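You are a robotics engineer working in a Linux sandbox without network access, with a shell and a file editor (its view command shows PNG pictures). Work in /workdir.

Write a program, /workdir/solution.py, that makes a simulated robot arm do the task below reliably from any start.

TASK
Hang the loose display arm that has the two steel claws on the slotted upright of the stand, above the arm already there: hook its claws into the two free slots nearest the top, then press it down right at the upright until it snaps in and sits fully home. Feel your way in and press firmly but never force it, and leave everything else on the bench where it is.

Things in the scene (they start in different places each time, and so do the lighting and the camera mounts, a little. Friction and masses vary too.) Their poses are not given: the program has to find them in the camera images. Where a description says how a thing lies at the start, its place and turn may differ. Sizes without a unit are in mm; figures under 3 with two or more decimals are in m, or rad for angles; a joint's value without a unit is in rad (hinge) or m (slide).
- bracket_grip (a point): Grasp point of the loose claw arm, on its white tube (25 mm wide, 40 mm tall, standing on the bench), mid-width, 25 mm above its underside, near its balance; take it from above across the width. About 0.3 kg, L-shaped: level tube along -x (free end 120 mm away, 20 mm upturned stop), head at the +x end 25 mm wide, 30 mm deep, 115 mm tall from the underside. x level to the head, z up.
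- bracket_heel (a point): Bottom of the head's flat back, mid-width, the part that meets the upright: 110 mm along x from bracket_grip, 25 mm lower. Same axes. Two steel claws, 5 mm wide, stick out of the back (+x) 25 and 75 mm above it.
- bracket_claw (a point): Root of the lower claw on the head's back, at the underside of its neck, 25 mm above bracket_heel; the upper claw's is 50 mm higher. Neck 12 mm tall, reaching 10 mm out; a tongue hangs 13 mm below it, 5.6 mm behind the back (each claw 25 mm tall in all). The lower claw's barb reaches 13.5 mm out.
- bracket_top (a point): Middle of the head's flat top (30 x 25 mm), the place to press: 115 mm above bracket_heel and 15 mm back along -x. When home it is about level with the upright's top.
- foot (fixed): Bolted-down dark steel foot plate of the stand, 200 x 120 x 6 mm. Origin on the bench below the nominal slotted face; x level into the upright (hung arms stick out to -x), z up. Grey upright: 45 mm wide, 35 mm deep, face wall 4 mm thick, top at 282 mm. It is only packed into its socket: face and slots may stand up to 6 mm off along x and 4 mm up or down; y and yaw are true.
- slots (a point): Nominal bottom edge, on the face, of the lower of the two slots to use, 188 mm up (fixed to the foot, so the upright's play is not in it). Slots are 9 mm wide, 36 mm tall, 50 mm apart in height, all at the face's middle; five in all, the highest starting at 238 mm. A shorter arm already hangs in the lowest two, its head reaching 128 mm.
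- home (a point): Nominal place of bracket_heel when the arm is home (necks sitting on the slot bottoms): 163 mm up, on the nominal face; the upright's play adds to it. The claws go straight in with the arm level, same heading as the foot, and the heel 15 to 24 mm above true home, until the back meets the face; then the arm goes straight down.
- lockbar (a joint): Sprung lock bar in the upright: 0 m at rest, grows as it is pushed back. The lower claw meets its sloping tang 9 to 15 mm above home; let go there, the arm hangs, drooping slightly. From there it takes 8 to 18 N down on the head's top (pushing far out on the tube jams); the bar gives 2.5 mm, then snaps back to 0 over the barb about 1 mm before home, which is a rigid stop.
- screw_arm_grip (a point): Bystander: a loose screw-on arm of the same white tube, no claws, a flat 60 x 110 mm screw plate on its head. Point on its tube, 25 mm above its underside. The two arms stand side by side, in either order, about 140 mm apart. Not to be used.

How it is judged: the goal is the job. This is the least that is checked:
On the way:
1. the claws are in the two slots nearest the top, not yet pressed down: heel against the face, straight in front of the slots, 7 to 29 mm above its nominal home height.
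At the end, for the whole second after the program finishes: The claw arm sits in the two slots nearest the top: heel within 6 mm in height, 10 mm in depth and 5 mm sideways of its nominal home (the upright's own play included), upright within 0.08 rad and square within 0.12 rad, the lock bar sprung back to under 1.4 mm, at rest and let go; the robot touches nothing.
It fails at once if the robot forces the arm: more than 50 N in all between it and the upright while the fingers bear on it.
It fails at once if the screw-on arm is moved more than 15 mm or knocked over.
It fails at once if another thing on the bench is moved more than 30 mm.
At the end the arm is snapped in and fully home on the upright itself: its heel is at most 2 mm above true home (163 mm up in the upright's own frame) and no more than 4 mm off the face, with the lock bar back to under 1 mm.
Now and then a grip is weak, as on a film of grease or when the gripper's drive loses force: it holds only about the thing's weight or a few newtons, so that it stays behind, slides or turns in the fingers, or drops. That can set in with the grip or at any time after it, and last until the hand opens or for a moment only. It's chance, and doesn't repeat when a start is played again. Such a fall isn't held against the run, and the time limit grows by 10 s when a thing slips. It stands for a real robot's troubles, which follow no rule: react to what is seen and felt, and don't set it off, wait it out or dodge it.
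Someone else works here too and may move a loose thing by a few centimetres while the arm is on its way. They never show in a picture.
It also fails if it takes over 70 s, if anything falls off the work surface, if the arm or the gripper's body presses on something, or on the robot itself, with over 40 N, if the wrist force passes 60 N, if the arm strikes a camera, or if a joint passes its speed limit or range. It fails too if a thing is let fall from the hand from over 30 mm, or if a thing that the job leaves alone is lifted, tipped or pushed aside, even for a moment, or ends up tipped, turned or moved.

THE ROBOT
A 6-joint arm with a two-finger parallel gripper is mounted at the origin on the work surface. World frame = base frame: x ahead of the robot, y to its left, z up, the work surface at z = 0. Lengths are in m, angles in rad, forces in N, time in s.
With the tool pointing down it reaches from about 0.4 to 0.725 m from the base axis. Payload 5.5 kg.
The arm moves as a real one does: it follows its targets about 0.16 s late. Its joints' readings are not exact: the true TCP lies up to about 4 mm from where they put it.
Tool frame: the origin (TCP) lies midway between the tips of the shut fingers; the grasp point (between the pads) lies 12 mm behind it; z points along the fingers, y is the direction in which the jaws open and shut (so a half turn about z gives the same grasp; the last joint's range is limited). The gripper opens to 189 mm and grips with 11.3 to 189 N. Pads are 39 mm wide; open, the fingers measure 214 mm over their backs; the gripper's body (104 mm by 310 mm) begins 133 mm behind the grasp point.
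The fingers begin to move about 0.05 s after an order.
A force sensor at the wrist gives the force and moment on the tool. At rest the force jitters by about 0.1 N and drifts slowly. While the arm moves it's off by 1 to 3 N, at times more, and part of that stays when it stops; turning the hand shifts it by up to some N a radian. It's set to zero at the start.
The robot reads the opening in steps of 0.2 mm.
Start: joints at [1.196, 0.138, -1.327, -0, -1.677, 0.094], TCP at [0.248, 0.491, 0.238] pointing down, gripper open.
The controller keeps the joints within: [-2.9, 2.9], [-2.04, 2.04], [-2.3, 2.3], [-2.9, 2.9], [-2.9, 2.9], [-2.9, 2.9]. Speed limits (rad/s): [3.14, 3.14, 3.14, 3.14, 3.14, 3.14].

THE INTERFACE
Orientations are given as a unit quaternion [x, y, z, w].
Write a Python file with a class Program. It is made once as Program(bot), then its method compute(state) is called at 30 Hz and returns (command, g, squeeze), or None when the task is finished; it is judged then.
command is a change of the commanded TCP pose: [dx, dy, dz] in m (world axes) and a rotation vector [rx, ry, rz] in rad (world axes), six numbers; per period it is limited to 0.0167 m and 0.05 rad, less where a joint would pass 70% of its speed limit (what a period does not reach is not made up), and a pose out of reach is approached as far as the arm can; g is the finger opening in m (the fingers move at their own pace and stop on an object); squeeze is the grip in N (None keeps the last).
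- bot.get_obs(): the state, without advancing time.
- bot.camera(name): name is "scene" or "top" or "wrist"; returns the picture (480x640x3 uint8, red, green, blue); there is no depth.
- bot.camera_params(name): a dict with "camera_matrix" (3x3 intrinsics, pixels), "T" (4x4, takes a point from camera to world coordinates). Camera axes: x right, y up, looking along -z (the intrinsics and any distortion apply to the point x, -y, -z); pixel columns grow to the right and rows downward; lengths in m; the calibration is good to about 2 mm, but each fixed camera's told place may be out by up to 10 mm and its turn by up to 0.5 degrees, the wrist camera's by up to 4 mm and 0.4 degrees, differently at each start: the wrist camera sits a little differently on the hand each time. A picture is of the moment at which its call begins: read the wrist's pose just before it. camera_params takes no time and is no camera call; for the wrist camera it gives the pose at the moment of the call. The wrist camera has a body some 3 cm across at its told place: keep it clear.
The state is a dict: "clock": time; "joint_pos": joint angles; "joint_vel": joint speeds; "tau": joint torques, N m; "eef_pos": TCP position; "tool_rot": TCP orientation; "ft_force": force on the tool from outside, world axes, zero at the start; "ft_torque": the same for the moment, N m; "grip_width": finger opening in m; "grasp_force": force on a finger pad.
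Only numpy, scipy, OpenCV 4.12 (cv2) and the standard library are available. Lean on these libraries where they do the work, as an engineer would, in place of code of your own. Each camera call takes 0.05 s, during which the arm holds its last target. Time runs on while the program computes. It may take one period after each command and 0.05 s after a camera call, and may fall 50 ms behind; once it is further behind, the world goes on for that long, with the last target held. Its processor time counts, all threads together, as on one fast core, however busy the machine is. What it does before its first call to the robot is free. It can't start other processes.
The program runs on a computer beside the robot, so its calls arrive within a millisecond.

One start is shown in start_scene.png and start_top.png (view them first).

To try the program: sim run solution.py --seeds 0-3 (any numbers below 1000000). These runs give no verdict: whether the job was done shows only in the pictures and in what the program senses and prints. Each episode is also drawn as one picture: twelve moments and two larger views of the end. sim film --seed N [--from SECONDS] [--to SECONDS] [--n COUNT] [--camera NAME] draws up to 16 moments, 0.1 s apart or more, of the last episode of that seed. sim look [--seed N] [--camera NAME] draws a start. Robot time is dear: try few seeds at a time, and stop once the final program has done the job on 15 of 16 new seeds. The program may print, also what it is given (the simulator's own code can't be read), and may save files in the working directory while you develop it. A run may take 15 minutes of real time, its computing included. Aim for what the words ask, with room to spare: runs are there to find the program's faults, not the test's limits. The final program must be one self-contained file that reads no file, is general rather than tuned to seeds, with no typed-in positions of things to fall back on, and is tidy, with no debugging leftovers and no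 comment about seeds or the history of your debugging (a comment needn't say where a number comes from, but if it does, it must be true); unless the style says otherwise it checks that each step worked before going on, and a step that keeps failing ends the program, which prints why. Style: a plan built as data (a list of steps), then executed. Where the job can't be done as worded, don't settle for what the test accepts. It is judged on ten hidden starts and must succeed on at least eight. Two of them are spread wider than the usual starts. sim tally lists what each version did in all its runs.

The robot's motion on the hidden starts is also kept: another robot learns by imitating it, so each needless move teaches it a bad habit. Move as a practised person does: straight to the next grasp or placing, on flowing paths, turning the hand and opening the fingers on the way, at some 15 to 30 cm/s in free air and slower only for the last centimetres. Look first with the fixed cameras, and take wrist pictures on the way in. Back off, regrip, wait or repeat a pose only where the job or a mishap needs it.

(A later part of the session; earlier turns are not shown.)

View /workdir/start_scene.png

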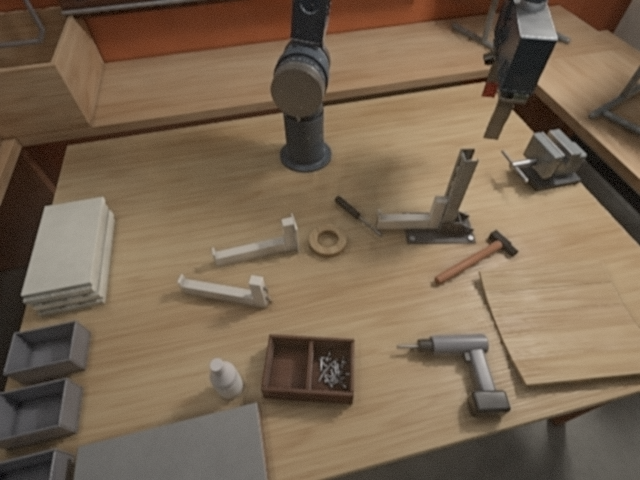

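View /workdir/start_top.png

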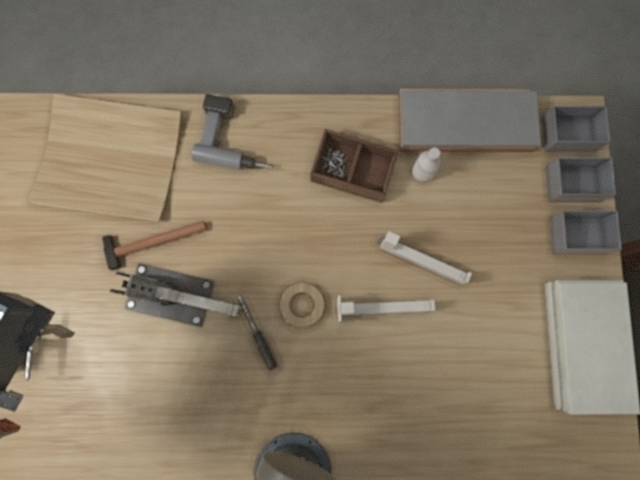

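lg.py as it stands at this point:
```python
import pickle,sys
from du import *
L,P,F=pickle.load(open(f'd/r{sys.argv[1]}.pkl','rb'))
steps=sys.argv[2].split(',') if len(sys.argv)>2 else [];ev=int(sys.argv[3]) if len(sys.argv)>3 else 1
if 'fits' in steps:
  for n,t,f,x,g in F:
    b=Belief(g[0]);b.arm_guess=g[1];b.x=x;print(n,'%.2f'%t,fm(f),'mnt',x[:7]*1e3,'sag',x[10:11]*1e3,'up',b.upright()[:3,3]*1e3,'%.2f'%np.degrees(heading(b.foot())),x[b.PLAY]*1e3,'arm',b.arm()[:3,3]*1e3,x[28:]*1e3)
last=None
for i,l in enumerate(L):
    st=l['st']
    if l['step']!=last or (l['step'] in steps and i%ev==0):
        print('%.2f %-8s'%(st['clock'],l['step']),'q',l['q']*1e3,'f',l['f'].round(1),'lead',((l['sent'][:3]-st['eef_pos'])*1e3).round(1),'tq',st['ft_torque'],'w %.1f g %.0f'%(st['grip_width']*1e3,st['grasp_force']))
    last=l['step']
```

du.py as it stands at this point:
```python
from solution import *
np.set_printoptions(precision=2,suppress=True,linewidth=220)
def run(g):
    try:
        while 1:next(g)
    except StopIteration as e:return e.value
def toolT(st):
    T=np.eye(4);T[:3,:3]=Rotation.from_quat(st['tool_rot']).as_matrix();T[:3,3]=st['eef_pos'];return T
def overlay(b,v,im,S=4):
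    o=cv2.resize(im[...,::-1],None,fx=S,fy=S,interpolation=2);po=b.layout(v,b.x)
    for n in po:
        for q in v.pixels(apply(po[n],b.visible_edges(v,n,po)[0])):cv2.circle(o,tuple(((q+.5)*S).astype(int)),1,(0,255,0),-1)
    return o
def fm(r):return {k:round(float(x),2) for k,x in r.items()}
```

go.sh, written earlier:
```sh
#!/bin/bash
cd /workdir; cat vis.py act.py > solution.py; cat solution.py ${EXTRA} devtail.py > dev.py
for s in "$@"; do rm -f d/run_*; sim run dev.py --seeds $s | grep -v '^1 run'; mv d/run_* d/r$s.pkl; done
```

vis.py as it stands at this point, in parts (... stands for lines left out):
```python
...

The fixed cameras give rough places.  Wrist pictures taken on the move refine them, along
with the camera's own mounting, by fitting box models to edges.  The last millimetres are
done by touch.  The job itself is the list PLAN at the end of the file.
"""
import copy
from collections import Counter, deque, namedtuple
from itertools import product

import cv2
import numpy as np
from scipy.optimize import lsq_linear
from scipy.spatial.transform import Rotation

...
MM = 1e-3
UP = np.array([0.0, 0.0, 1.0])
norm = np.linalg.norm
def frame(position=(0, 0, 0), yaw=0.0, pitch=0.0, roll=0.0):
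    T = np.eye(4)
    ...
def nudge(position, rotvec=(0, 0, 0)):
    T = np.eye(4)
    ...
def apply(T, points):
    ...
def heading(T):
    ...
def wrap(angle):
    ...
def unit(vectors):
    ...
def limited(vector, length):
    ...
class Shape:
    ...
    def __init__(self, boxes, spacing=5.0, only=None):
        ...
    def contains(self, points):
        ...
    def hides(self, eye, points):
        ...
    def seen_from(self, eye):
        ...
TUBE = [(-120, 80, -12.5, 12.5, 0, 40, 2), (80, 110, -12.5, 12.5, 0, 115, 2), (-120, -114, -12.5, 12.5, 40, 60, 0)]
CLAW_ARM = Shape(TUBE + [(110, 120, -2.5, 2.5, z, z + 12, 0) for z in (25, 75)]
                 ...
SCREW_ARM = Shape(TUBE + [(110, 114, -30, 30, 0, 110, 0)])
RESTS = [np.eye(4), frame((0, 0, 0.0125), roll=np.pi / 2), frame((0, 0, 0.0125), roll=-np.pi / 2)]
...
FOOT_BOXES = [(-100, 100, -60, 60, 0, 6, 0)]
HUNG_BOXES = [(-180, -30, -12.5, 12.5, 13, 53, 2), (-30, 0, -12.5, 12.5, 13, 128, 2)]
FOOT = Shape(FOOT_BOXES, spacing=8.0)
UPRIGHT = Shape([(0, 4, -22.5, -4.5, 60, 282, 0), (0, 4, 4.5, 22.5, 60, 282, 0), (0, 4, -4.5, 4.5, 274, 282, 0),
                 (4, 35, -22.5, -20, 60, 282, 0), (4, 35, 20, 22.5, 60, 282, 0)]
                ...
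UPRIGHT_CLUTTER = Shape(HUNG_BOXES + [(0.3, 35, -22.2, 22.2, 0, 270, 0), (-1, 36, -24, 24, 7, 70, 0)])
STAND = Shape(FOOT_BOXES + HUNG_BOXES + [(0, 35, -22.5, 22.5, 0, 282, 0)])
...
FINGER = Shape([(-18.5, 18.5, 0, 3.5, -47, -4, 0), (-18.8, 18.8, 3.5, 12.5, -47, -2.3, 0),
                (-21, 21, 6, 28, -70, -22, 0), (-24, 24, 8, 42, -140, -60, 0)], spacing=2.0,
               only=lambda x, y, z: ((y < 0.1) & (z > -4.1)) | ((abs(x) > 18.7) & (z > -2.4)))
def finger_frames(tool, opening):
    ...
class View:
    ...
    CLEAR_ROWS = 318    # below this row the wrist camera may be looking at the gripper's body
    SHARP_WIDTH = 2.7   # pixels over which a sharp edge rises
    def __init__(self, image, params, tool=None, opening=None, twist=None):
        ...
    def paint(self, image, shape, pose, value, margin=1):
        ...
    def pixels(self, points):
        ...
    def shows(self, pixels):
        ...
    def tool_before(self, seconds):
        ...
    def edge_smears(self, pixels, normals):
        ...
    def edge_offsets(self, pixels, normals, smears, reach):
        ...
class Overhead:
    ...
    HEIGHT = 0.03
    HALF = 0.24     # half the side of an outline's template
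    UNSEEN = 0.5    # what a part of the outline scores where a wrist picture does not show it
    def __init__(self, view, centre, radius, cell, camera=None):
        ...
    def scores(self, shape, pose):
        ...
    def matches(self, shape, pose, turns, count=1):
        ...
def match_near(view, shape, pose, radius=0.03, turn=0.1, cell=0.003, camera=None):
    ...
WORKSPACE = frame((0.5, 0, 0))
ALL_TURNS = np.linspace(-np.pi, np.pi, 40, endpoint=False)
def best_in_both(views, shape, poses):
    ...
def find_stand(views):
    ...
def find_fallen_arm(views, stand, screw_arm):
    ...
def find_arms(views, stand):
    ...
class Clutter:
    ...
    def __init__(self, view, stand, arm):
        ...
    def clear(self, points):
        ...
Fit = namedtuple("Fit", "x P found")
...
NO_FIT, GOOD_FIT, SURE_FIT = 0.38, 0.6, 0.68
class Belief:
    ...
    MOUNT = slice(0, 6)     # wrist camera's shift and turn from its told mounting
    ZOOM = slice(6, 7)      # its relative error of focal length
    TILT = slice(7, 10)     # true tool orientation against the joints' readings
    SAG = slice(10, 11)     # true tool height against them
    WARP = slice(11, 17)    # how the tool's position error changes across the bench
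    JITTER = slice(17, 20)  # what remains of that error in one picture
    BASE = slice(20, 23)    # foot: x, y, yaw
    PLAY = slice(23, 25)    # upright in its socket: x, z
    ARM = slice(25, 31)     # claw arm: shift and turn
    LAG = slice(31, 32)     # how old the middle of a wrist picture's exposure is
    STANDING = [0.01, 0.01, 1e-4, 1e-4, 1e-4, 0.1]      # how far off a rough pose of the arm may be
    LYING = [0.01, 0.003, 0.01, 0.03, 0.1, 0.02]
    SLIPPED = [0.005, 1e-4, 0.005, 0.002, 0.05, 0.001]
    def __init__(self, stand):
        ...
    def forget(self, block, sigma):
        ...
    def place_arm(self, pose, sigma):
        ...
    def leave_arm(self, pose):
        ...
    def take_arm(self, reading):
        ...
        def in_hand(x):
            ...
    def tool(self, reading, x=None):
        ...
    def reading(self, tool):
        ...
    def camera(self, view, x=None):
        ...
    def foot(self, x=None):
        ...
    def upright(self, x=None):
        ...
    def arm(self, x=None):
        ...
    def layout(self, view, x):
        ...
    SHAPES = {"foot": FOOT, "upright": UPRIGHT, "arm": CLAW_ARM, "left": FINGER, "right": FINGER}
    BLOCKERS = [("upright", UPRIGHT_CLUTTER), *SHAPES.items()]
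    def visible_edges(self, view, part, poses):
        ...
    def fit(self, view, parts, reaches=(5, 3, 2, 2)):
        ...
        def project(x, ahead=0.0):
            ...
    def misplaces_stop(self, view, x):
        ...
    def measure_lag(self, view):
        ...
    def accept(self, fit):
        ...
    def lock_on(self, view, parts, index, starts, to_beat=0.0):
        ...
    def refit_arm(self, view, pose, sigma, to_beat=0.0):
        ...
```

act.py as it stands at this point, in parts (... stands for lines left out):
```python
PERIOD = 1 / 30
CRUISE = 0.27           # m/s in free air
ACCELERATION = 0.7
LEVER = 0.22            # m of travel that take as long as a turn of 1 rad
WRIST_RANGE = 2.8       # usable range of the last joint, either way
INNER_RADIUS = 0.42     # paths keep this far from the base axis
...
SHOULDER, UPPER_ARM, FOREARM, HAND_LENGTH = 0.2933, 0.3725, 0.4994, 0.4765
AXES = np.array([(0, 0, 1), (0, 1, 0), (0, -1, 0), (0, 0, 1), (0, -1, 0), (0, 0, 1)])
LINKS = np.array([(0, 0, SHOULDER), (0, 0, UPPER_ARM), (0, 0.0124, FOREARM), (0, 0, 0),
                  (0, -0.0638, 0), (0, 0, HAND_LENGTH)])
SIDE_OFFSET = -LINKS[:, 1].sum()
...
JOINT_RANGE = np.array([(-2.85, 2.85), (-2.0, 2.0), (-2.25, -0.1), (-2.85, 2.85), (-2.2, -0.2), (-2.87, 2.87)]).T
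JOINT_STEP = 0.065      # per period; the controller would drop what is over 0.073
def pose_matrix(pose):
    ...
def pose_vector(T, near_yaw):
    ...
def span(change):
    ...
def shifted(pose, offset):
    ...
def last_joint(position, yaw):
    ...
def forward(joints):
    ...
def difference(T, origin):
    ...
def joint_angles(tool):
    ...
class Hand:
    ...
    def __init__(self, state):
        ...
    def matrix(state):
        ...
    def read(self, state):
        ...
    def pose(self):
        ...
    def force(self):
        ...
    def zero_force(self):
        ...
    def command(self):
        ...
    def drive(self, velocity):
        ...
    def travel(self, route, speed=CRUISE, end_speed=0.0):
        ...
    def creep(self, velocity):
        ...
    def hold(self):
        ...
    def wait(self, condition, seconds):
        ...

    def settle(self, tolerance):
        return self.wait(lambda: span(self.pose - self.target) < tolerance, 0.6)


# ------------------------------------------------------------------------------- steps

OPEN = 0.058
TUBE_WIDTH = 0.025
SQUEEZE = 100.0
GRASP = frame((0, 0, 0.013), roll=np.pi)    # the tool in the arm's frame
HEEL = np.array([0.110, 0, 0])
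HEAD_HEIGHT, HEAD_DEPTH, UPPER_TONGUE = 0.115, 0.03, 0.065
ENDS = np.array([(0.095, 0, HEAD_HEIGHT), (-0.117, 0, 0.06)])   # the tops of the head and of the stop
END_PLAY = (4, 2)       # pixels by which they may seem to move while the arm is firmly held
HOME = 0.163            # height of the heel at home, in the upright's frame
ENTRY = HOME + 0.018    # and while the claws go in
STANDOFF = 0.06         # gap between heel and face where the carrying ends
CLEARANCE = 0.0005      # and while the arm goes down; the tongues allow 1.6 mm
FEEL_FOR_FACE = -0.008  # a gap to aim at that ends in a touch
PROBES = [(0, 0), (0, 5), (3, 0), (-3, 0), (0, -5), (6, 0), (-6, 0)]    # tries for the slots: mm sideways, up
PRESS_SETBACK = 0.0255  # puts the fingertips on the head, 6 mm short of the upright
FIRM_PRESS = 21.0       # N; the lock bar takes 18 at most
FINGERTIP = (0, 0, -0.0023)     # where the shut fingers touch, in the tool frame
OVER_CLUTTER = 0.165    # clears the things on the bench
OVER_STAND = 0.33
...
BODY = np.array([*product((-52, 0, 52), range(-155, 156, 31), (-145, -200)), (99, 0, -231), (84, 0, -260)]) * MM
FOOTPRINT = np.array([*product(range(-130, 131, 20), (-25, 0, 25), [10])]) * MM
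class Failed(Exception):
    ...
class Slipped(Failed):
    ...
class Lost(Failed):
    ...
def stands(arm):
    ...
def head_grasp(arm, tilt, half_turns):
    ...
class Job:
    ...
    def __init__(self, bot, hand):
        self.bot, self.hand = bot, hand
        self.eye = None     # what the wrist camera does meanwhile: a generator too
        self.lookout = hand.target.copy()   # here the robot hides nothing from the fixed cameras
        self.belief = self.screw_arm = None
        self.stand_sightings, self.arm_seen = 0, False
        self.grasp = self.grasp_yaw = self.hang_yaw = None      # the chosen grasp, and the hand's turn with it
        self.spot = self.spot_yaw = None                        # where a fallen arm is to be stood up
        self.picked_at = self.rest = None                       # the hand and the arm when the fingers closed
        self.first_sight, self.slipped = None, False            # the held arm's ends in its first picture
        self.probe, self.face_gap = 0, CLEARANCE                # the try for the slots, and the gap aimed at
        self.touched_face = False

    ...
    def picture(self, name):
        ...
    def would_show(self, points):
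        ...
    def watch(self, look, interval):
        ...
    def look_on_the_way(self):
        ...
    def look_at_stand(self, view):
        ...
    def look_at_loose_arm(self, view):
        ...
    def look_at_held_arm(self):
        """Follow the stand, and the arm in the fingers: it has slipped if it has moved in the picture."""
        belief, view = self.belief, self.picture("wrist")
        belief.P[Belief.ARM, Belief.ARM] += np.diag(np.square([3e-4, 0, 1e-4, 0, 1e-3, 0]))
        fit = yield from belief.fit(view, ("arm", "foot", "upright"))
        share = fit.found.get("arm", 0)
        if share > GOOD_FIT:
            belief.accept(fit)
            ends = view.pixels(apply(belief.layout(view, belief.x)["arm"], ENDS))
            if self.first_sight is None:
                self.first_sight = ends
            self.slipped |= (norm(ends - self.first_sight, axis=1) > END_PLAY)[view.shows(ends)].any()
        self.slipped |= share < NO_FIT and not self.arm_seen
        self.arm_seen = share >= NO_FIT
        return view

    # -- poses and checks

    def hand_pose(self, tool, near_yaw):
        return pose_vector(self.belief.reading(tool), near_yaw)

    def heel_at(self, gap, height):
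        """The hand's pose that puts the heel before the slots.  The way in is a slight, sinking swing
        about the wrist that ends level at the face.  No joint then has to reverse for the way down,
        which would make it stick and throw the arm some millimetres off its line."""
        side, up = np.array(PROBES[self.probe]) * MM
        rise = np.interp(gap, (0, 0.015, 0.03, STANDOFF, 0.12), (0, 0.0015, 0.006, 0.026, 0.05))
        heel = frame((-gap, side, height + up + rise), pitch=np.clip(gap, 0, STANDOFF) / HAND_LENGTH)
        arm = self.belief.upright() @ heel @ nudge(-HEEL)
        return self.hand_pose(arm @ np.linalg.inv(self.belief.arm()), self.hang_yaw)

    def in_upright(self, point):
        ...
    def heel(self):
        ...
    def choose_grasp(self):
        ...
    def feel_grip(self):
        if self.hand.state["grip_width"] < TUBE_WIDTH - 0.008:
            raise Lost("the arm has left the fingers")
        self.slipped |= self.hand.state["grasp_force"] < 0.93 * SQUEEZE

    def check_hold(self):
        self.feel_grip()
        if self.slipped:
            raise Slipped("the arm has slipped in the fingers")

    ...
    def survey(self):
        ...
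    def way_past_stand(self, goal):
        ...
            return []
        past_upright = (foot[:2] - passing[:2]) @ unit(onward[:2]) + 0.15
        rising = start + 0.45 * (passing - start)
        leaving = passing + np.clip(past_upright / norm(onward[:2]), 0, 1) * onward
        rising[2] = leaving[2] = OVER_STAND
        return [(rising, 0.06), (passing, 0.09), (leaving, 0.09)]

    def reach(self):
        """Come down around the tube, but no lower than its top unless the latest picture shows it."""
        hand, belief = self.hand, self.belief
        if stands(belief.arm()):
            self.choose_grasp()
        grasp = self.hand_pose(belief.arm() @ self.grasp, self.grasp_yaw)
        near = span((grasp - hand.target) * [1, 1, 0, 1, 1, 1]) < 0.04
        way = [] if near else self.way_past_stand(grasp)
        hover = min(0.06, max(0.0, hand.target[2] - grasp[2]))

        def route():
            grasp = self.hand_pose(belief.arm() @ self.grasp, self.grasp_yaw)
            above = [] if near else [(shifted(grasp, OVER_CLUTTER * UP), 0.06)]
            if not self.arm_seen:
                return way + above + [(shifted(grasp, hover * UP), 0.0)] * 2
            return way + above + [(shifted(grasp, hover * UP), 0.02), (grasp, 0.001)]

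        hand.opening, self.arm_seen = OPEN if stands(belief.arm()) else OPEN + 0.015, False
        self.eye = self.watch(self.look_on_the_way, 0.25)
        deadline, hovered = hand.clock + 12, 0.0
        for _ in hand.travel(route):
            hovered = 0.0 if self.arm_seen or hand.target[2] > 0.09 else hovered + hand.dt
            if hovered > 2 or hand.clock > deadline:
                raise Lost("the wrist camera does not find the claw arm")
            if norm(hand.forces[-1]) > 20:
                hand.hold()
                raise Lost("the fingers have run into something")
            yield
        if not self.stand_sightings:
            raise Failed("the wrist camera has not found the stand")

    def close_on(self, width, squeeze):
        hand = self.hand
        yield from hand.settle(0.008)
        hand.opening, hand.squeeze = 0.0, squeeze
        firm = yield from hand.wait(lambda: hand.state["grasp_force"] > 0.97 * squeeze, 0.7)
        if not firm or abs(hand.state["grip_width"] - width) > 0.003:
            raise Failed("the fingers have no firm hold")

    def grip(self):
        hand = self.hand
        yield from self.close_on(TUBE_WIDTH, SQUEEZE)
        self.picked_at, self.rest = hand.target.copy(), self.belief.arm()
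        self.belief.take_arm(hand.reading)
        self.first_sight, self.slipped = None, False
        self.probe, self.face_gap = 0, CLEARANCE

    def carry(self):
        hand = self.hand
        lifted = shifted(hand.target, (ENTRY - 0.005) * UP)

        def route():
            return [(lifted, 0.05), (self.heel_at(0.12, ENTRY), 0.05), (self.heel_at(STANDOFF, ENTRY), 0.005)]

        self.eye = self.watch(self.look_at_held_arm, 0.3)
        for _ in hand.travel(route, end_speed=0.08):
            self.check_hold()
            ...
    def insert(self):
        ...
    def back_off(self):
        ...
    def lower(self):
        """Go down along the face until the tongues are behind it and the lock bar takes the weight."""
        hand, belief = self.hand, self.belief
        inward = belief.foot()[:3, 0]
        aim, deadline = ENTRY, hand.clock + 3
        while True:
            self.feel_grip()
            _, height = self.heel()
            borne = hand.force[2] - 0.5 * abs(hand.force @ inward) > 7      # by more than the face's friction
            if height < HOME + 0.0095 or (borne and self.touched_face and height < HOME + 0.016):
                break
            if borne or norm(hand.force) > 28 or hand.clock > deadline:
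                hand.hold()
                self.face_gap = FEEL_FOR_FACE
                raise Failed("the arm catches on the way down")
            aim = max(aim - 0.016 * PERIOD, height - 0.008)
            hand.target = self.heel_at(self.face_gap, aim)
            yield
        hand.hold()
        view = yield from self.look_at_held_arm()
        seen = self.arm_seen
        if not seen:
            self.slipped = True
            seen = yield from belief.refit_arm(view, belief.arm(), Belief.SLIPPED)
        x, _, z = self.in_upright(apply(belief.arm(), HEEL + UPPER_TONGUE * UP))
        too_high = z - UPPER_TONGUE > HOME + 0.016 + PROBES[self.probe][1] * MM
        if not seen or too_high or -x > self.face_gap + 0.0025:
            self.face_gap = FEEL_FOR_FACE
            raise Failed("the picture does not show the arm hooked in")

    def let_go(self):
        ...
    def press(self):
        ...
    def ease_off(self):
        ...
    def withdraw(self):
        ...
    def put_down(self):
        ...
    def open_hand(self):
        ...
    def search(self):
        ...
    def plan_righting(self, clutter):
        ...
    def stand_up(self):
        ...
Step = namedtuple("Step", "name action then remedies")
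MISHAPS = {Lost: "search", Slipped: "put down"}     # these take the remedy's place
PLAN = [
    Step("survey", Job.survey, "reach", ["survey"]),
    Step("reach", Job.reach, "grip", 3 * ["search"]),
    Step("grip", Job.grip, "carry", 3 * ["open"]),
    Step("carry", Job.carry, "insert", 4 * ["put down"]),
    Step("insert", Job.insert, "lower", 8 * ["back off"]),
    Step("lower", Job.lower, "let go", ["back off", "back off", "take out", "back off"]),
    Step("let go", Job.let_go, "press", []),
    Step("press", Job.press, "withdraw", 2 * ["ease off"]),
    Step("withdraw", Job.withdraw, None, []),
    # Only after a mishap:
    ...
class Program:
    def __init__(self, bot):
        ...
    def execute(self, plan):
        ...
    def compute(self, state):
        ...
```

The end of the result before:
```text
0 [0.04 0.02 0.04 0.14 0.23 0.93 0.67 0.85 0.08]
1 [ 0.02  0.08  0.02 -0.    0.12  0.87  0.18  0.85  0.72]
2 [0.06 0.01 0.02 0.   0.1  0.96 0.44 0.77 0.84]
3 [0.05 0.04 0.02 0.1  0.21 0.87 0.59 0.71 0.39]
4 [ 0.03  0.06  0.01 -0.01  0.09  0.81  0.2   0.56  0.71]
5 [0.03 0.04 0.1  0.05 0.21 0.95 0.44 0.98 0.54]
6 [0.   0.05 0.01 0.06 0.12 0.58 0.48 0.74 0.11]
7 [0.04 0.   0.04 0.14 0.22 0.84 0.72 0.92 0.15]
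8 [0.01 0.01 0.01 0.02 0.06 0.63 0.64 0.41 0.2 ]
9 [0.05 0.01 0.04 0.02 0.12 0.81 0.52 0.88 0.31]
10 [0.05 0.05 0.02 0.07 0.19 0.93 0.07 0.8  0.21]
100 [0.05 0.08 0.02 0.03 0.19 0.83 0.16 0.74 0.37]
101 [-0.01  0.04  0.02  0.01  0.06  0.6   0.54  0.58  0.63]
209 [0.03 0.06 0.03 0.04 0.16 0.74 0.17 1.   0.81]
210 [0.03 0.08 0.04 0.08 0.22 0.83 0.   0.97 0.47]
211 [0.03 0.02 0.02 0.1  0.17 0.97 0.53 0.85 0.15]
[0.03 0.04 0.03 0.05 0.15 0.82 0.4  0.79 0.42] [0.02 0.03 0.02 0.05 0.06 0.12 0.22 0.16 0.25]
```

```bash
cd /workdir && cat vis.py act.py > solution.py && md5sum solution.py && sim run solution.py --seeds 300-303 | grep -v drawn
```

```text
e3820350d19555c06421425cef80b8ff  solution.py
seed 300: ran (15.49 s, 0.19 s of it while the program computed)
  peaks (forces smoothed over 0.04 s; joint_speed as a share of its limit): {'wrist_N': 15.13, 'joint_speed': 0.35}; upsets: ['bracket was moved 15 mm at 3.4 s']
  printed:
    The claw arm is snapped in and home.
seed 301: ran (24.19 s, 0.17 s of it while the program computed)
  peaks (forces smoothed over 0.04 s; joint_speed as a share of its limit): {'wrist_N': 15.22, 'joint_speed': 0.27}; upsets: ['bracket was moved 23 mm at 3.5 s']
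  printed:
    5.4 s, step 'carry': the arm has slipped in the fingers.
    8.4 s, step 'carry': the arm has slipped in the fingers.
    The claw arm is snapped in and home.
seed 302: stopped at 4.97 s: the force at the wrist passed 60 N (4.97 s, 0.18 s of it while the program computed)
  peaks (forces smoothed over 0.04 s; joint_speed as a share of its limit): {'wrist_N': 60.84, 'joint_speed': 0.22}; upsets: ['bracket was moved 35 mm at 3.3 s']
  printed:
    4.9 s, step 'reach': the fingers have run into something.
seed 303: ran (15.47 s, 0.21 s of it while the program computed)
  peaks (forces smoothed over 0.04 s; joint_speed as a share of its limit): {'wrist_N': 15.66, 'joint_speed': 0.32}
  printed:
    The claw arm is snapped in and home.
4 run
```

```bash
cd /workdir && ./go.sh 302 301 | grep -v drawn; for s in 302 301; do python3 lg.py $s fits | grep "{" | sed 's/mnt.*sag/sag/; s/up.*arm \[/arm [/' | awk '$2>2.3 && $2<9.5' | cut -c1-140; python3 - <<E
import pickle
from du import *
L,P,F=pickle.load(open('/workdir/d/r$s.pkl','rb'));print([(i,round(p[1]['clock'],2),(np.array(p[1]['eef_pos'])*1e3).round().tolist()) for i,p in enumerate(P[:20])][7:])
E
done
```

```text
seed 302: ran (15.07 s, 0.17 s of it while the program computed)
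  peaks (forces smoothed over 0.04 s; joint_speed as a share of its limit): {'wrist_N': 46.24, 'joint_speed': 0.51}; upsets: ['bracket was moved 35 mm at 3.3 s']
  printed:
    The claw arm is snapped in and home.
seed 301: ran (14.98 s, 0.13 s of it while the program computed)
  peaks (forces smoothed over 0.04 s; joint_speed as a share of its limit): {'wrist_N': 14.53, 'joint_speed': 0.27}; upsets: ['bracket was moved 23 mm at 3.4 s']
  printed:
    The claw arm is snapped in and home.
6 2.42 {'foot': 0.96, 'arm [ 493. -248.    0.] [0.   0.   0.   4.95]
7 2.67 {'foot': 1.0, 'arm [ 493. -248.    0.] [0.   0.   0.   4.08]
8 2.89 {'foot': 1.0, 'arm [ 493. -248.    0.] [0.   0.   0.   2.69]
9 3.17 {'arm': 0.8} sag [-0.94] arm [ 476.69 -243.38   -0.  ] [ -0.    -0.   -43.59   2.65]
9 3.24 {'arm': 0.79} sag [-0.95] arm [ 476.76 -243.42   -0.  ] [ -0.    -0.   -42.74   2.67]
9 3.31 {'arm': 0.8} sag [-0.93] arm [ 476.64 -243.35   -0.  ] [ -0.    -0.   -44.31   2.63]
9 3.38 {'arm': 0.87} sag [-0.97] arm [ 476.79 -243.4    -0.  ] [ -0.    -0.   -42.41   2.69]
10 3.49 {'arm': 0.26} sag [-0.97] arm [ 476.79 -243.4    -0.  ] [ -0.    -0.   -42.41   2.69]
10 3.59 {'arm': 0.65} sag [-0.97] arm [ 447.21 -235.36   -0.  ] [ 0.   -0.   10.24  2.69]
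10 3.66 {'arm': 0.65} sag [-0.98] arm [ 447.24 -235.34   -0.  ] [ 0.   -0.   10.19  2.71]
10 3.73 {'arm': 0.65} sag [-0.96] arm [ 447.19 -235.38   -0.  ] [ 0.   -0.   10.49  2.67]
10 3.79 {'arm': 0.4} sag [-0.97] arm [ 453.66 -230.79   -0.  ] [0.   0.   0.   2.69]
10 3.86 {'arm': 0.5} sag [-0.97] arm [ 435.91 -240.01   -0.  ] [0.   0.   0.   2.69]
11 4.01 {'arm': 0.87} sag [-2.4] arm [ 446.3  -232.6     0.01] [ 0.   -0.    8.77  6.13]
12 4.26 {'arm': 0.91} sag [-2.18] arm [ 446.28 -232.53    0.01] [ 0.   -0.    6.42  6.46]
13 4.51 {'arm': 1.0} sag [-1.78] arm [ 446.19 -232.56    0.  ] [ 0.   -0.    5.11  6.45]
14 4.76 {'arm': 1.0} sag [-1.62] arm [ 446.13 -232.63    0.  ] [ 0.   -0.    4.17  6.42]
15 5.14 {'arm': 1.0} sag [-1.61] arm [-0.77  0.06 16.23] [-1.04  0.04 -0.5   6.78]
16 5.46 {'arm': 1.0} sag [-1.56] arm [-0.76  0.06 16.31] [-1.03 -0.21 -0.42  6.76]
17 5.78 {'arm': 0.96, 'foot': 0.82} sag [-1.15] arm [-0.64  0.06 16.94] [-1.07 -0.14 -0.39  5.09]
18 6.09 {'arm': 1.0, 'foot': 0.98} sag [-1.12] arm [-0.68  0.07 17.  ] [-1.14 -0.65 -0.4   4.65]
19 6.41 {'arm': 1.0, 'foot': 0.96} sag [-1.11] arm [-0.7   0.08 17.  ] [-1.33 -1.15 -0.42  3.75]
20 6.72 {'arm': 0.93, 'foot': 0.94} sag [-1.01] arm [-0.69  0.09 17.14] [-1.48 -1.68 -0.49  3.44]
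21 7.04 {'arm': 0.96, 'foot': 0.91} sag [-0.96] arm [-0.68  0.1  17.2 ] [-1.78 -1.98 -0.65  3.44]
22 7.36 {'arm': 0.96} sag [-0.96] arm [-0.59  0.1  17.19] [-1.77 -2.04 -0.69  3.43]
23 7.67 {'arm': 0.96} sag [-0.96] arm [-0.55  0.1  17.18] [-1.8  -2.1  -0.69  3.43]
24 7.86 {'arm': 0.96} sag [-0.95] arm [-0.51  0.1  17.19] [-1.84 -2.17 -0.68  3.43]
25 8.18 {'arm': 0.96} sag [-0.95] arm [-0.51  0.1  17.18] [-1.88 -2.27 -0.68  3.42]
26 8.49 {'arm': 0.96} sag [-0.94] arm [-0.49  0.1  17.19] [-1.93 -2.26 -0.66  3.42]
[(7, 2.56, [423.0, 31.0, 322.0]), (8, 2.81, [437.0, -24.0, 297.0]), (9, 3.06, [451.0, -79.0, 269.0]), (10, 3.41, [467.0, -158.0, 224.0]), (11, 3.92, [479.0, -230.0, 136.0]), (12, 4.17, [466.0, -236.0, 92.0]), (13, 4.42, [450.0, -233.0, 53.0]), (14, 4.67, [447.0, -232.0, 26.0]), (15, 5.06, [446.0, -233.0, 18.0]), (16, 5.38, [440.0, -230.0, 35.0]), (17, 5.69, [442.0, -231.0, 109.0]), (18, 6.01, [443.0, -227.0, 173.0]), (19, 6.33, [449.0, -205.0, 196.0])]
10 3.75 {'arm': 0.79} sag [0.62] arm [ 646.84 -236.92   -0.  ] [-0.   -0.   83.65  4.9 ]
10 3.82 {'arm': 0.8} sag [0.62] arm [ 646.74 -236.77   -0.  ] [-0.   -0.   82.87  4.86]
10 3.88 {'arm': 0.77} sag [0.61] arm [ 646.81 -236.87   -0.  ] [-0.   -0.   84.08  4.95]
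10 3.95 {'arm': 0.3} sag [0.58] arm [ 641. -247.    0.] [0.   0.   0.   4.85]
10 4.02 {'arm': 0.4} sag [0.58] arm [ 641. -227.    0.] [0.   0.   0.   4.85]
11 4.17 {'arm': 0.54} sag [0.62] arm [ 646.74 -236.77   -0.  ] [-0.   -0.   82.87  4.86]
11 4.27 {'arm': 0.95} sag [0.6] arm [ 641.95 -237.73   -0.  ] [-0.   -0.    5.62  4.86]
12 4.42 {'arm': 0.94} sag [0.47] arm [ 641.54 -237.92    0.  ] [ 0.   -0.    3.47  3.97]
13 4.67 {'arm': 0.99} sag [0.1] arm [ 641.38 -238.02    0.  ] [ 0.   -0.    2.43  4.21]
14 4.92 {'arm': 0.95} sag [-0.18] arm [ 641.32 -238.11    0.  ] [ 0.   -0.    1.81  4.43]
15 5.30 {'arm': 1.0} sag [-0.4] arm [ 0.21  0.03 14.03] [ 0.53 -1.02 -0.22  4.56]
16 5.62 {'arm': 0.95} sag [-0.44] arm [ 0.24  0.03 13.94] [ 0.48 -1.29 -0.2   4.59]
17 5.93 {'arm': 0.95} sag [-0.4] arm [ 0.22  0.05 14.02] [ 0.3  -1.48 -0.21  4.57]
18 6.25 {'arm': 0.95} sag [-0.33] arm [ 0.21  0.06 14.15] [ 0.11 -1.7  -0.25  4.53]
19 6.57 {'arm': 0.95} sag [-0.29] arm [ 0.24  0.07 14.23] [-0.   -1.79 -0.26  4.51]
20 6.88 {'arm': 0.85} sag [-0.27] arm [ 0.28  0.08 14.26] [-0.12 -1.78 -0.29  4.51]
21 7.20 {'arm': 1.0, 'foot': 0.98} sag [-0.16] arm [ 0.34  0.09 14.37] [-0.42 -2.13 -0.22  3.26]
22 7.52 {'arm': 1.0, 'foot': 1.0} sag [-0.07] arm [ 0.38  0.09 14.37] [-0.47 -2.04 -0.17  3.25]
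23 7.67 {'arm': 1.0, 'foot': 1.0, 'arm [ 0.37  0.1  14.36] [-0.41 -2.09 -0.17  3.16]
24 7.98 {'arm': 0.9, 'foot': 1.0, 'arm [ 0.4   0.1  14.36] [-0.37 -1.97 -0.18  3.02]
25 8.30 {'arm': 0.9, 'foot': 1.0, 'arm [ 0.37  0.11 14.31] [-0.24 -1.66 -0.21  3.01]
[(7, 2.08, [402.0, 148.0, 325.0]), (8, 3.13, [529.0, -87.0, 244.0]), (9, 3.38, [557.0, -136.0, 225.0]), (10, 3.63, [586.0, -188.0, 206.0]), (11, 4.08, [624.0, -251.0, 139.0]), (12, 4.33, [635.0, -251.0, 95.0]), (13, 4.58, [644.0, -240.0, 51.0]), (14, 4.83, [642.0, -239.0, 23.0]), (15, 5.22, [642.0, -238.0, 15.0]), (16, 5.53, [636.0, -237.0, 32.0]), (17, 5.85, [638.0, -237.0, 107.0]), (18, 6.17, [634.0, -217.0, 177.0]), (19, 6.48, [609.0, -152.0, 207.0])]
```

```bash
cd /workdir && python3 - <<'E'
import pickle
from du import *
L,P,F=pickle.load(open('/workdir/d/r302.pkl','rb'))
for l in L:
    st=l['st']
    if 3.8<st['clock']<5.5:print('%.2f'%st['clock'],l['step'],np.array(st['eef_pos'])*1e3,l['tgt'][:3]*1e3,np.array(st['ft_force']),np.array(st['ft_torque']),'%.0f'%(st['grip_width']*1e3))
E
sim film --seed 302 --from 4.3 --to 5.4 --n 6; cp pics/$(ls -t pics | grep film | grep _302 | tail -1) d/last.png
```

View /workdir/d/last.png

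```text
3.83 reach [ 479.67 -224.38  157.49] [ 478.25 -234.21  114.47] [ 0.42 -1.34 -0.15] [-0.08  0.01 -0.  ] 58
3.86 reach [ 479.5  -226.56  150.1 ] [ 478.06 -235.46  108.93] [-0.39 -1.06 -0.4 ] [-0.05  0.01  0.  ] 58
3.89 reach [ 479.32 -228.5   142.99] [ 476.74 -236.46  103.14] [-0.55 -1.25 -0.77] [-0.03  0.01  0.  ] 58
3.92 reach [ 479.13 -230.25  136.21] [ 474.3  -237.18   97.26] [-0.64 -0.45 -1.42] [-0.03  0.01  0.  ] 58
4.01 reach [ 478.22 -233.74  121.16] [ 465.22 -236.7    86.18] [-0.19 -1.39 -2.88] [-0.06  0.04  0.  ] 58
4.04 reach [ 477.72 -234.69  116.53] [ 459.85 -235.94   81.27] [ 0.49 -0.5   0.48] [-0.01 -0.09 -0.  ] 58
4.08 reach [ 476.77 -235.51  111.74] [ 455.5  -235.26   75.81] [ 1.04 -0.91  5.32] [-0.01 -0.23  0.  ] 58
4.11 reach [ 474.43 -235.93  105.46] [ 452.23 -234.68   69.91] [ 3.17 -2.1   0.11] [-0.14 -0.46  0.  ] 58
4.14 reach [ 470.69 -235.89   98.75] [ 450.08 -234.21   63.74] [ 1.29 -1.66 -0.9 ] [-0.08 -0.19  0.  ] 58
4.17 reach [ 466.44 -235.56   92.29] [ 449.11 -233.86   57.62] [ 0.13 -0.28 -0.52] [-0.04  0.02  0.  ] 58
4.26 reach [ 457.18 -234.33   77.76] [ 448.24 -233.29   46.18] [-2.47  0.01 -2.5 ] [0.05 0.25 0.  ] 58
4.29 reach [ 454.67 -233.91   73.33] [ 447.87 -233.04   41.29] [-1.78 -0.05  0.05] [0.05 0.22 0.  ] 58
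4.33 reach [ 452.89 -233.59   68.84] [ 447.53 -232.81   36.81] [-1.29 -0.45  3.22] [0.01 0.16 0.  ] 58
4.36 reach [ 451.63 -233.28   63.45] [ 447.23 -232.61   32.74] [-0.84 -0.16  1.45] [0.01 0.07 0.  ] 58
4.39 reach [ 450.67 -232.99   58.  ] [ 446.95 -232.42   29.06] [-1.06 -0.22 -1.21] [ 0.01  0.08 -0.  ] 58
4.42 reach [ 450.04 -232.77   53.08] [ 446.71 -232.26   25.87] [-0.91 -0.6   0.13] [0.05 0.13 0.  ] 58
4.51 reach [ 448.95 -232.33   42.12] [ 446.26 -232.01   20.72] [-0.95 -0.53 -1.53] [0.04 0.05 0.  ] 58
4.54 reach [ 448.57 -232.18   38.68] [ 446.13 -231.94   19.31] [-0.5  -0.32 -0.25] [0.04 0.05 0.  ] 58
4.58 reach [ 448.28 -232.08   35.44] [ 446.04 -231.89   18.26] [-1.07 -0.24  0.78] [0.02 0.02 0.  ] 58
4.61 reach [ 448.02 -231.97   32.05] [ 445.97 -231.85   17.46] [ 0.18 -0.07 -0.21] [0.01 0.   0.01] 58
4.64 reach [ 447.69 -231.84   28.82] [ 445.92 -231.82   16.85] [-0.14 -0.31 -0.67] [0.02 0.   0.01] 58
4.67 reach [ 447.32 -231.69   26.  ] [ 445.88 -231.8    16.38] [ 0.07  0.05 -1.56] [0.03 0.02 0.  ] 58
4.76 reach [ 446.44 -231.87   21.17] [ 445.77 -231.78   15.56] [-0.45  0.76 17.75] [ 0.84 -0.32 -0.17] 58
4.79 grip [ 446.73 -232.39   20.99] [ 445.77 -231.78   15.56] [-2.91 -0.06 37.49] [1.54 1.38 0.1 ] 58
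4.83 grip [ 446.93 -232.74   20.92] [ 445.77 -231.78   15.56] [-4.34 -0.39 45.8 ] [1.72 1.92 0.16] 58
4.86 grip [ 447.03 -232.94   20.82] [ 445.77 -231.78   15.56] [-8.02  3.6  51.07] [2.17 2.58 0.2 ] 57
4.89 grip [ 447.08 -232.99   20.56] [ 445.77 -231.78   15.56] [-6.85  0.54 41.67] [0.77 2.01 0.16] 52
4.92 grip [ 447.18 -233.08   19.95] [ 445.77 -231.78   15.56] [-2.77 -0.77 19.28] [-0.18  0.57  0.03] 44
4.96 grip [ 447.07 -232.99   18.91] [ 445.77 -231.78   15.56] [ 0.7  -0.27 -0.26] [-0.01 -0.14 -0.02] 35
4.99 grip [ 446.49 -232.73   17.94] [ 445.77 -231.78   15.56] [ 0.78  0.78 -1.75] [ 0.21 -0.06  0.01] 26
5.03 carry [ 446.46 -232.81   17.87] [ 445.77 -231.78   16.73] [-3.62 -1.13 26.59] [ 0.04  1.18 -0.1 ] 25
5.06 carry [ 446.47 -232.81   17.87] [ 445.77 -231.78   19.06] [-3.86 -1.13 26.65] [ 0.09  1.18 -0.1 ] 25
5.14 carry [ 446.46 -232.79   17.85] [ 445.77 -231.78   28.4 ] [-3.    0.13 23.37] [ 0.09  0.84 -0.29] 25
5.17 carry [ 446.47 -232.79   17.86] [ 445.77 -231.78   34.23] [-2.95 -0.48 22.07] [ 0.14  0.93 -0.28] 25
5.21 carry [ 446.44 -232.77   17.87] [ 445.77 -231.78   41.23] [ 3.38 -2.81 16.67] [-0.48 -0.87 -0.27] 25
5.24 carry [ 445.28 -232.28   18.11] [ 445.77 -231.78   49.41] [ 3.05 -1.39 -6.31] [-0.12 -0.48  0.  ] 25
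5.28 carry [ 442.86 -231.32   19.51] [ 445.77 -231.78   58.41] [-0.79  0.57 -9.  ] [0.16 0.06 0.  ] 25
5.31 carry [ 440.94 -230.57   22.94] [ 445.77 -231.78   67.41] [-2.38  1.13 -8.68] [0.25 0.31 0.  ] 25
5.34 carry [ 440.19 -230.28   28.17] [ 445.77 -231.78   76.43] [-1.89  0.91 -6.8 ] [ 0.14  0.15 -0.  ] 25
5.38 carry [ 440.2  -230.29   34.66] [ 445.77 -231.78   85.43] [-0.47  0.06 -5.37] [ 0.06 -0.    0.  ] 25
5.46 carry [ 441.08 -230.66   53.  ] [ 445.77 -231.78  103.43] [0.04 0.23 0.53] [ 0.01 -0.09 -0.  ] 25
5.49 carry [ 441.43 -230.8    59.1 ] [ 445.77 -231.78  112.45] [ 0.23 -0.01 -2.36] [-0.   -0.17  0.01] 25
picture: /workdir/pics/part_3_302.png
```

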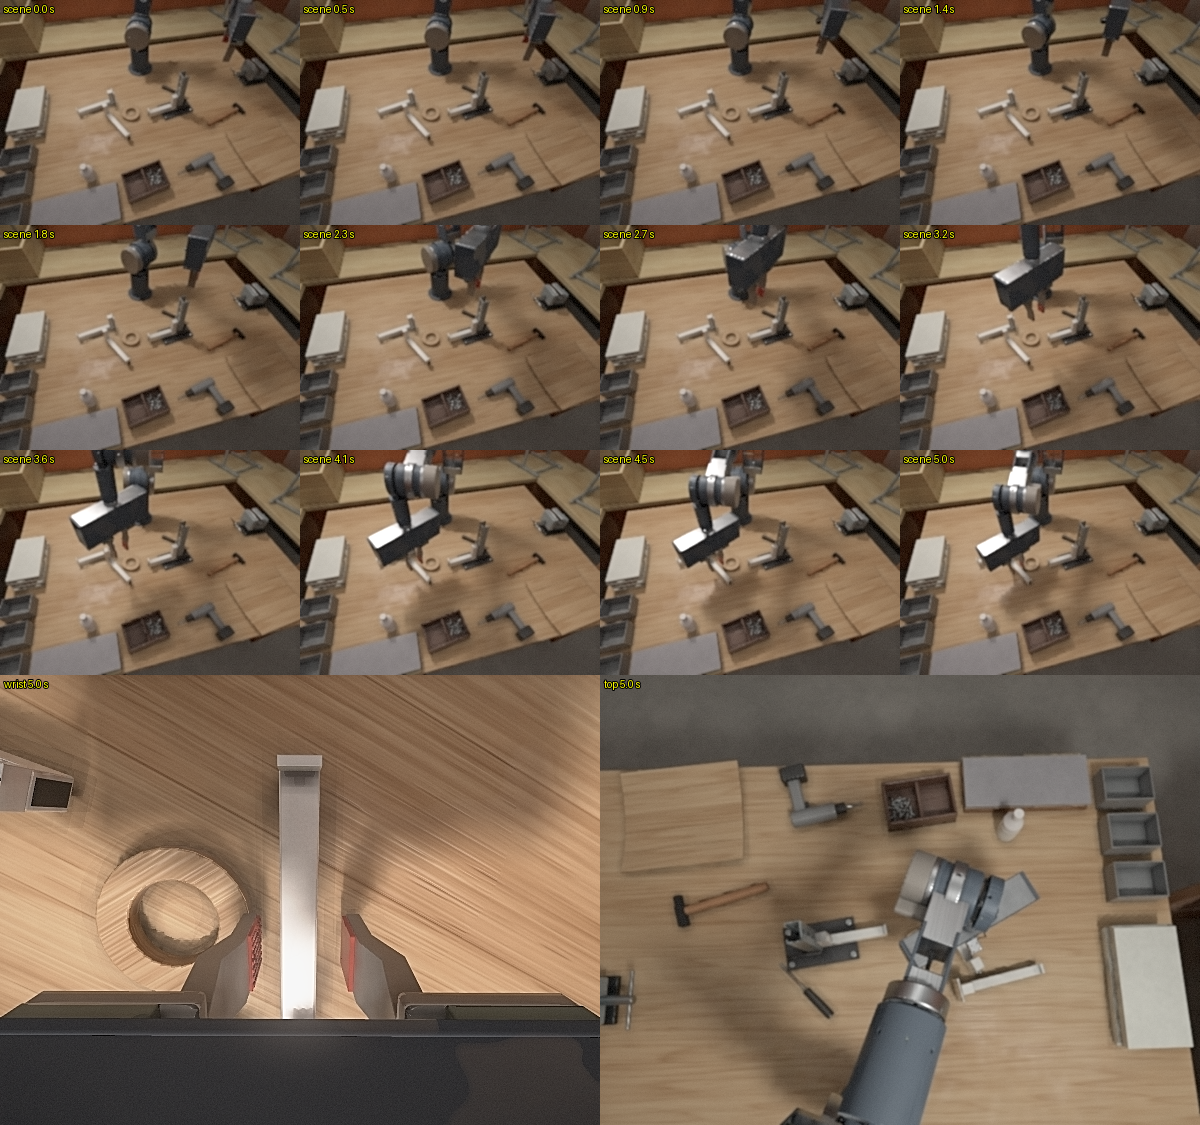

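```bash
cd /workdir && python3 - <<'E'
v=open('vis.py').read();a=open('act.py').read()
def rep(s,o,n,c=1):
    assert s.count(o)==c,o
    return s.replace(o,n)
def between(s,a_,b_,n):
    i=s.index(a_);j=s.index(b_,i) if b_ else len(s)
    return s[:i]+n+s[j:]
v=rep(v,"from itertools import product","from itertools import chain, product")
a=rep(a,"OPEN = 0.058\n","OPEN, SNUG = 0.058, 0.036   # openings: on the way, and around the tube\n")
a=rep(a,"    def heel_at(self",'''    def over_grasp(self, height):
        return shifted(self.hand_pose(self.belief.arm() @ self.grasp, self.grasp_yaw), height * UP)

    def heel_at(self''')
a=between(a,"    def reach(self)","        hand.opening, hand.squeeze = 0.0, squeeze",'''    def reach(self):
        """Come down to the tube, but no lower than its top unless the latest picture shows it."""
        hand, standing = self.hand, stands(self.belief.arm())
        if standing:
            self.choose_grasp()
        grasp = self.over_grasp(0)
        near = span((grasp - hand.target) * [1, 1, 0, 1, 1, 1]) < 0.04
        way = [] if near else self.way_past_stand(grasp)
        hover = np.clip(hand.target[2] - grasp[2], 0, 0.06)

        def route():
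            above = [] if near else [(self.over_grasp(OVER_CLUTTER), 0.06)]
            if not self.arm_seen:
                return way + above + [(self.over_grasp(hover), 0.0)] * 2
            return way + above + [(self.over_grasp(hover), 0.02), (self.over_grasp(min(hover, 0.02)), 0.002)]

        hand.opening, self.arm_seen = OPEN if standing else OPEN + 0.015, False
        self.eye = self.watch(self.look_on_the_way, 0.25)
        deadline, hovered = hand.clock + 12, 0.0
        for _ in hand.travel(route, end_speed=0.025):
            hovered = 0.0 if self.arm_seen or hand.target[2] > 0.09 else hovered + hand.dt
            if hovered > 2 or hand.clock > deadline:
                raise Lost("the wrist camera does not find the claw arm")
            if norm(hand.forces[-1]) > 20:
                hand.hold()
                raise Lost("the fingers have run into something")
            yield
        if not self.stand_sightings:
            raise Failed("the wrist camera has not found the stand")
        if standing:
            hand.opening = SNUG
        yield from self.feel_down()

    def feel_down(self):
        """The last centimetres.  If something low lies close beside the arm, stay just above it."""
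        hand = self.hand
        hand.zero_force()
        for _ in chain(hand.travel(lambda: [(self.over_grasp(0), 0.001)], 0.03, 0.02), hand.settle(0.003)):
            if hand.force[2] > 8:
                break
            yield
        else:
            return
        hand.hold()
        if hand.pose[2] > self.over_grasp(0.012)[2]:
            raise Lost("the fingers have run into something")
        hand.target = shifted(hand.target, 0.004 * UP)
        yield from hand.wait(lambda: hand.force[2] < 1, 0.6)

    def close_on(self, width, squeeze):
        hand = self.hand
''')
a=rep(a,'''            self.slipped |= (norm(ends - self.first_sight, axis=1) > END_PLAY)[view.shows(ends)].any()
        self.slipped |= share < NO_FIT and not self.arm_seen
''','''            if (norm(ends - self.first_sight, axis=1) > END_PLAY)[view.shows(ends)].any():
                self.slip = "the arm has crept in the fingers"
        elif share < NO_FIT and not self.arm_seen:
            self.slip = "the arm has shifted in the fingers"
''')
a=rep(a,'''        self.slipped |= self.hand.state["grasp_force"] < 0.93 * SQUEEZE
''','''        if self.hand.state["grasp_force"] < 0.93 * SQUEEZE:
            self.slip = "the grip has lost force"
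''')
a=rep(a,'''        if self.slipped:
            raise Slipped("the arm has slipped in the fingers")''','''        if self.slip:
            raise Slipped(self.slip)''')
a=rep(a,"            self.slipped = True\n",'            self.slip = "the arm has shifted in the fingers"\n')
a=rep(a,"        self.first_sight, self.slipped = None, False            # the held arm's ends in its first picture\n","        self.first_sight = None                                 # the held arm's ends in its first picture\n        self.slip = None                                        # what has gone wrong with this grip\n")
a=rep(a,"        self.first_sight, self.slipped = None, False\n","        self.first_sight = self.slip = None\n")
assert 'slipped' not in a.replace('has slipped','')
open('vis.py','w').write(v);open('act.py','w').write(a)
E
./go.sh 302 | grep -v drawn; python3 - <<'E'
import pickle
from du import *
L,P,F=pickle.load(open('/workdir/d/r302.pkl','rb'))
for l in L:
    st=l['st']
    if 4.2<st['clock']<6.1:print('%.2f'%st['clock'],l['step'],np.array(st['eef_pos'])*1e3,l['tgt'][:3]*1e3,np.array(st['ft_force']),'%.0f'%(st['grip_width']*1e3))
E
sim tally | tail -8
```

```text
seed 302: ran (15.63 s, 0.25 s of it while the program computed)
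  peaks (forces smoothed over 0.04 s; joint_speed as a share of its limit): {'wrist_N': 14.48, 'joint_speed': 0.51}; upsets: ['bracket was moved 35 mm at 3.3 s']
  printed:
    The claw arm is snapped in and home.
4.22 reach [ 456.8  -231.88   87.62] [ 448.17 -231.7    58.16] [-2.4  -0.35 -3.24] 58
4.25 reach [ 454.32 -231.71   82.93] [ 447.69 -231.67   53.67] [-1.91  0.54 -0.38] 58
4.28 reach [ 452.54 -231.64   78.36] [ 447.25 -231.64   49.58] [-1.26 -0.09  2.89] 58
4.32 reach [ 451.21 -231.63   73.1 ] [ 446.86 -231.62   45.89] [-0.17 -0.31  1.24] 58
4.35 reach [ 450.12 -231.62   67.77] [ 446.51 -231.6    42.62] [-0.83 -0.73 -0.94] 58
4.38 reach [ 449.3  -231.64   62.98] [ 446.2  -231.58   39.76] [-0.99 -0.17 -1.36] 58
4.47 reach [ 448.08 -231.76   53.12] [ 445.66 -231.53   34.83] [-0.19 -0.19 -1.91] 58
4.50 reach [ 447.68 -231.76   50.15] [ 445.52 -231.51   33.52] [-0.59 -0.12  0.23] 58
4.53 reach [ 447.37 -231.78   47.38] [ 445.52 -231.51   32.52] [-0.64 -0.85  1.18] 58
4.57 reach [ 447.09 -231.8    44.45] [ 445.51 -231.51   31.52] [-0.69 -0.17 -0.14] 58
4.60 reach [ 446.78 -231.79   41.63] [ 445.51 -231.51   30.52] [ 0.04 -0.02 -0.72] 57
4.63 reach [ 446.45 -231.76   39.15] [ 445.5  -231.51   29.52] [-0.71 -0.16 -0.77] 52
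4.72 reach [ 445.88 -231.68   34.61] [ 445.49 -231.51   27.52] [-0.17  0.16 -0.56] 39
4.75 reach [ 445.76 -231.67   33.44] [ 445.49 -231.51   26.52] [-0.7  -0.54 -0.32] 37
4.78 reach [ 445.71 -231.68   32.39] [ 445.49 -231.51   25.52] [-0.37 -0.42  0.53] 37
4.82 reach [ 445.72 -231.69   31.27] [ 445.48 -231.5    24.52] [ 0.26 -0.26  0.19] 36
4.85 reach [ 445.72 -231.7    30.1 ] [ 445.48 -231.5    23.52] [-0.16 -0.18  0.33] 36
4.88 reach [ 445.7  -231.71   28.93] [ 445.47 -231.5    22.52] [ 0.04 -0.6   0.12] 36
4.97 reach [ 445.58 -231.68   26.25] [ 445.46 -231.49   20.52] [-0.14 -0.29 -0.87] 36
5.00 reach [ 445.53 -231.67   25.45] [ 445.45 -231.49   19.52] [ 0.16 -0.15 -0.  ] 36
5.03 reach [ 445.52 -231.67   24.66] [ 445.45 -231.49   18.52] [ 0.2  -0.51  0.68] 36
5.07 reach [ 445.54 -231.69   23.71] [ 445.44 -231.48   17.51] [-0.08 -0.16  0.79] 36
5.10 reach [ 445.55 -231.69   22.65] [ 445.43 -231.48   16.51] [ 0.09 -0.1  -0.05] 36
5.13 reach [ 445.54 -231.69   21.57] [ 445.43 -231.47   15.51] [-0.13 -0.23  0.16] 36
5.22 reach [ 445.45 -231.66   19.04] [ 445.4  -231.46   13.51] [-0.03 -0.55 -0.23] 36
5.25 reach [ 445.4  -231.64   18.27] [ 445.4  -231.46   13.51] [ 0.03 -0.42  0.26] 36
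5.28 reach [ 445.4  -231.65   17.51] [ 445.4  -231.46   13.51] [ 0.15 -0.2   0.94] 36
5.32 reach [ 445.42 -231.66   16.64] [ 445.4  -231.46   13.51] [-0.02 -0.17  0.27] 36
5.35 grip [ 445.41 -231.66   15.82] [ 445.4  -231.46   13.51] [ 0.15 -0.48 -0.4 ] 36
5.38 grip [ 445.37 -231.64   15.18] [ 445.4  -231.46   13.51] [-0.04 -0.18 -0.56] 36
5.42 grip [ 445.34 -231.63   14.73] [ 445.4  -231.46   13.51] [-0.31  0.33 -0.22] 35
5.45 grip [ 445.32 -231.63   14.43] [ 445.4  -231.46   13.51] [-0.32  0.04 -0.16] 30
5.48 carry [ 445.32 -231.64   14.29] [ 445.4  -231.46   14.68] [-1.34  0.32  6.25] 25
5.52 carry [ 445.33 -231.64   14.29] [ 445.4  -231.46   17.02] [-1.52  0.25  7.67] 25
5.60 carry [ 445.33 -231.64   14.29] [ 445.4  -231.46   26.36] [-1.37  0.17  7.54] 25
5.63 carry [ 445.33 -231.64   14.29] [ 445.4  -231.46   32.2 ] [-1.65  0.04  7.75] 25
5.67 carry [ 445.3  -231.63   14.29] [ 445.4  -231.46   39.21] [ 3.51 -1.61  4.29] 25
5.70 carry [ 444.16 -231.16   14.65] [ 445.4  -231.46   47.39] [ 3.53 -1.81 -5.76] 25
5.73 carry [ 441.96 -230.29   16.44] [ 445.4  -231.46   56.39] [-1.74  0.15 -8.72] 25
5.77 carry [ 440.39 -229.66   20.3 ] [ 445.4  -231.46   65.4 ] [-2.49  0.49 -7.97] 25
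5.80 carry [ 439.92 -229.48   25.81] [ 445.4  -231.46   74.4 ] [-1.38  0.38 -5.74] 25
5.83 carry [ 440.08 -229.54   32.44] [ 445.4  -231.46   83.4 ] [-0.86 -0.27 -5.91] 25
5.92 carry [ 441.04 -229.94   50.89] [ 445.4  -231.46  101.4 ] [ 0.11 -0.51  1.87] 25
5.95 carry [ 441.39 -230.06   57.  ] [ 445.4  -231.46  110.4 ] [ 0.34 -0.25 -2.22] 25
5.98 carry [ 441.44 -230.08   63.05] [ 445.4  -231.46  119.4 ] [-0.07 -0.18 -5.95] 25
6.02 carry [ 441.29 -230.02   70.1 ] [ 445.4  -231.46  128.42] [ 0.18 -0.34 -7.1 ] 25
6.05 carry [ 441.18 -229.97   78.44] [ 445.4  -231.46  137.42] [-0.8  -0.06 -6.11] 25
6.08 carry [ 441.27 -230.02   87.79] [ 445.4  -231.46  146.42] [-0.57 -0.99 -4.49] 25
version 20, solution.py: 4 runs, on seeds 100-103; peak wrist force 15 N, highest fall 23 mm, largest shift of a thing to be left alone 0 mm
version 21, dev.py: 2 runs, on seeds 100-101; peak wrist force 14 N, highest fall 31 mm, largest shift of a thing to be left alone 0 mm
version 22, dev.py: 5 runs, on seeds 100-101,209-211; peak wrist force 32 N, highest fall 1 mm, largest shift of a thing to be left alone 0 mm
version 23, solution.py: 12 runs, on seeds 200-211; peak wrist force 16 N, highest fall 1 mm, largest shift of a thing to be left alone 0 mm
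version 24, solution.py: 4 runs, on seeds 300-303; peak wrist force 61 N, highest fall 1 mm, largest shift of a thing to be left alone 11 mm
version 25, dev.py: 2 runs, on seeds 301-302; peak wrist force 46 N, highest fall 14 mm, largest shift of a thing to be left alone 4 mm
version 26, dev.py: 1 runs, on seeds 302; peak wrist force 14 N, highest fall 0 mm, largest shift of a thing to be left alone 0 mm
The program as it stands hasn't run.
```

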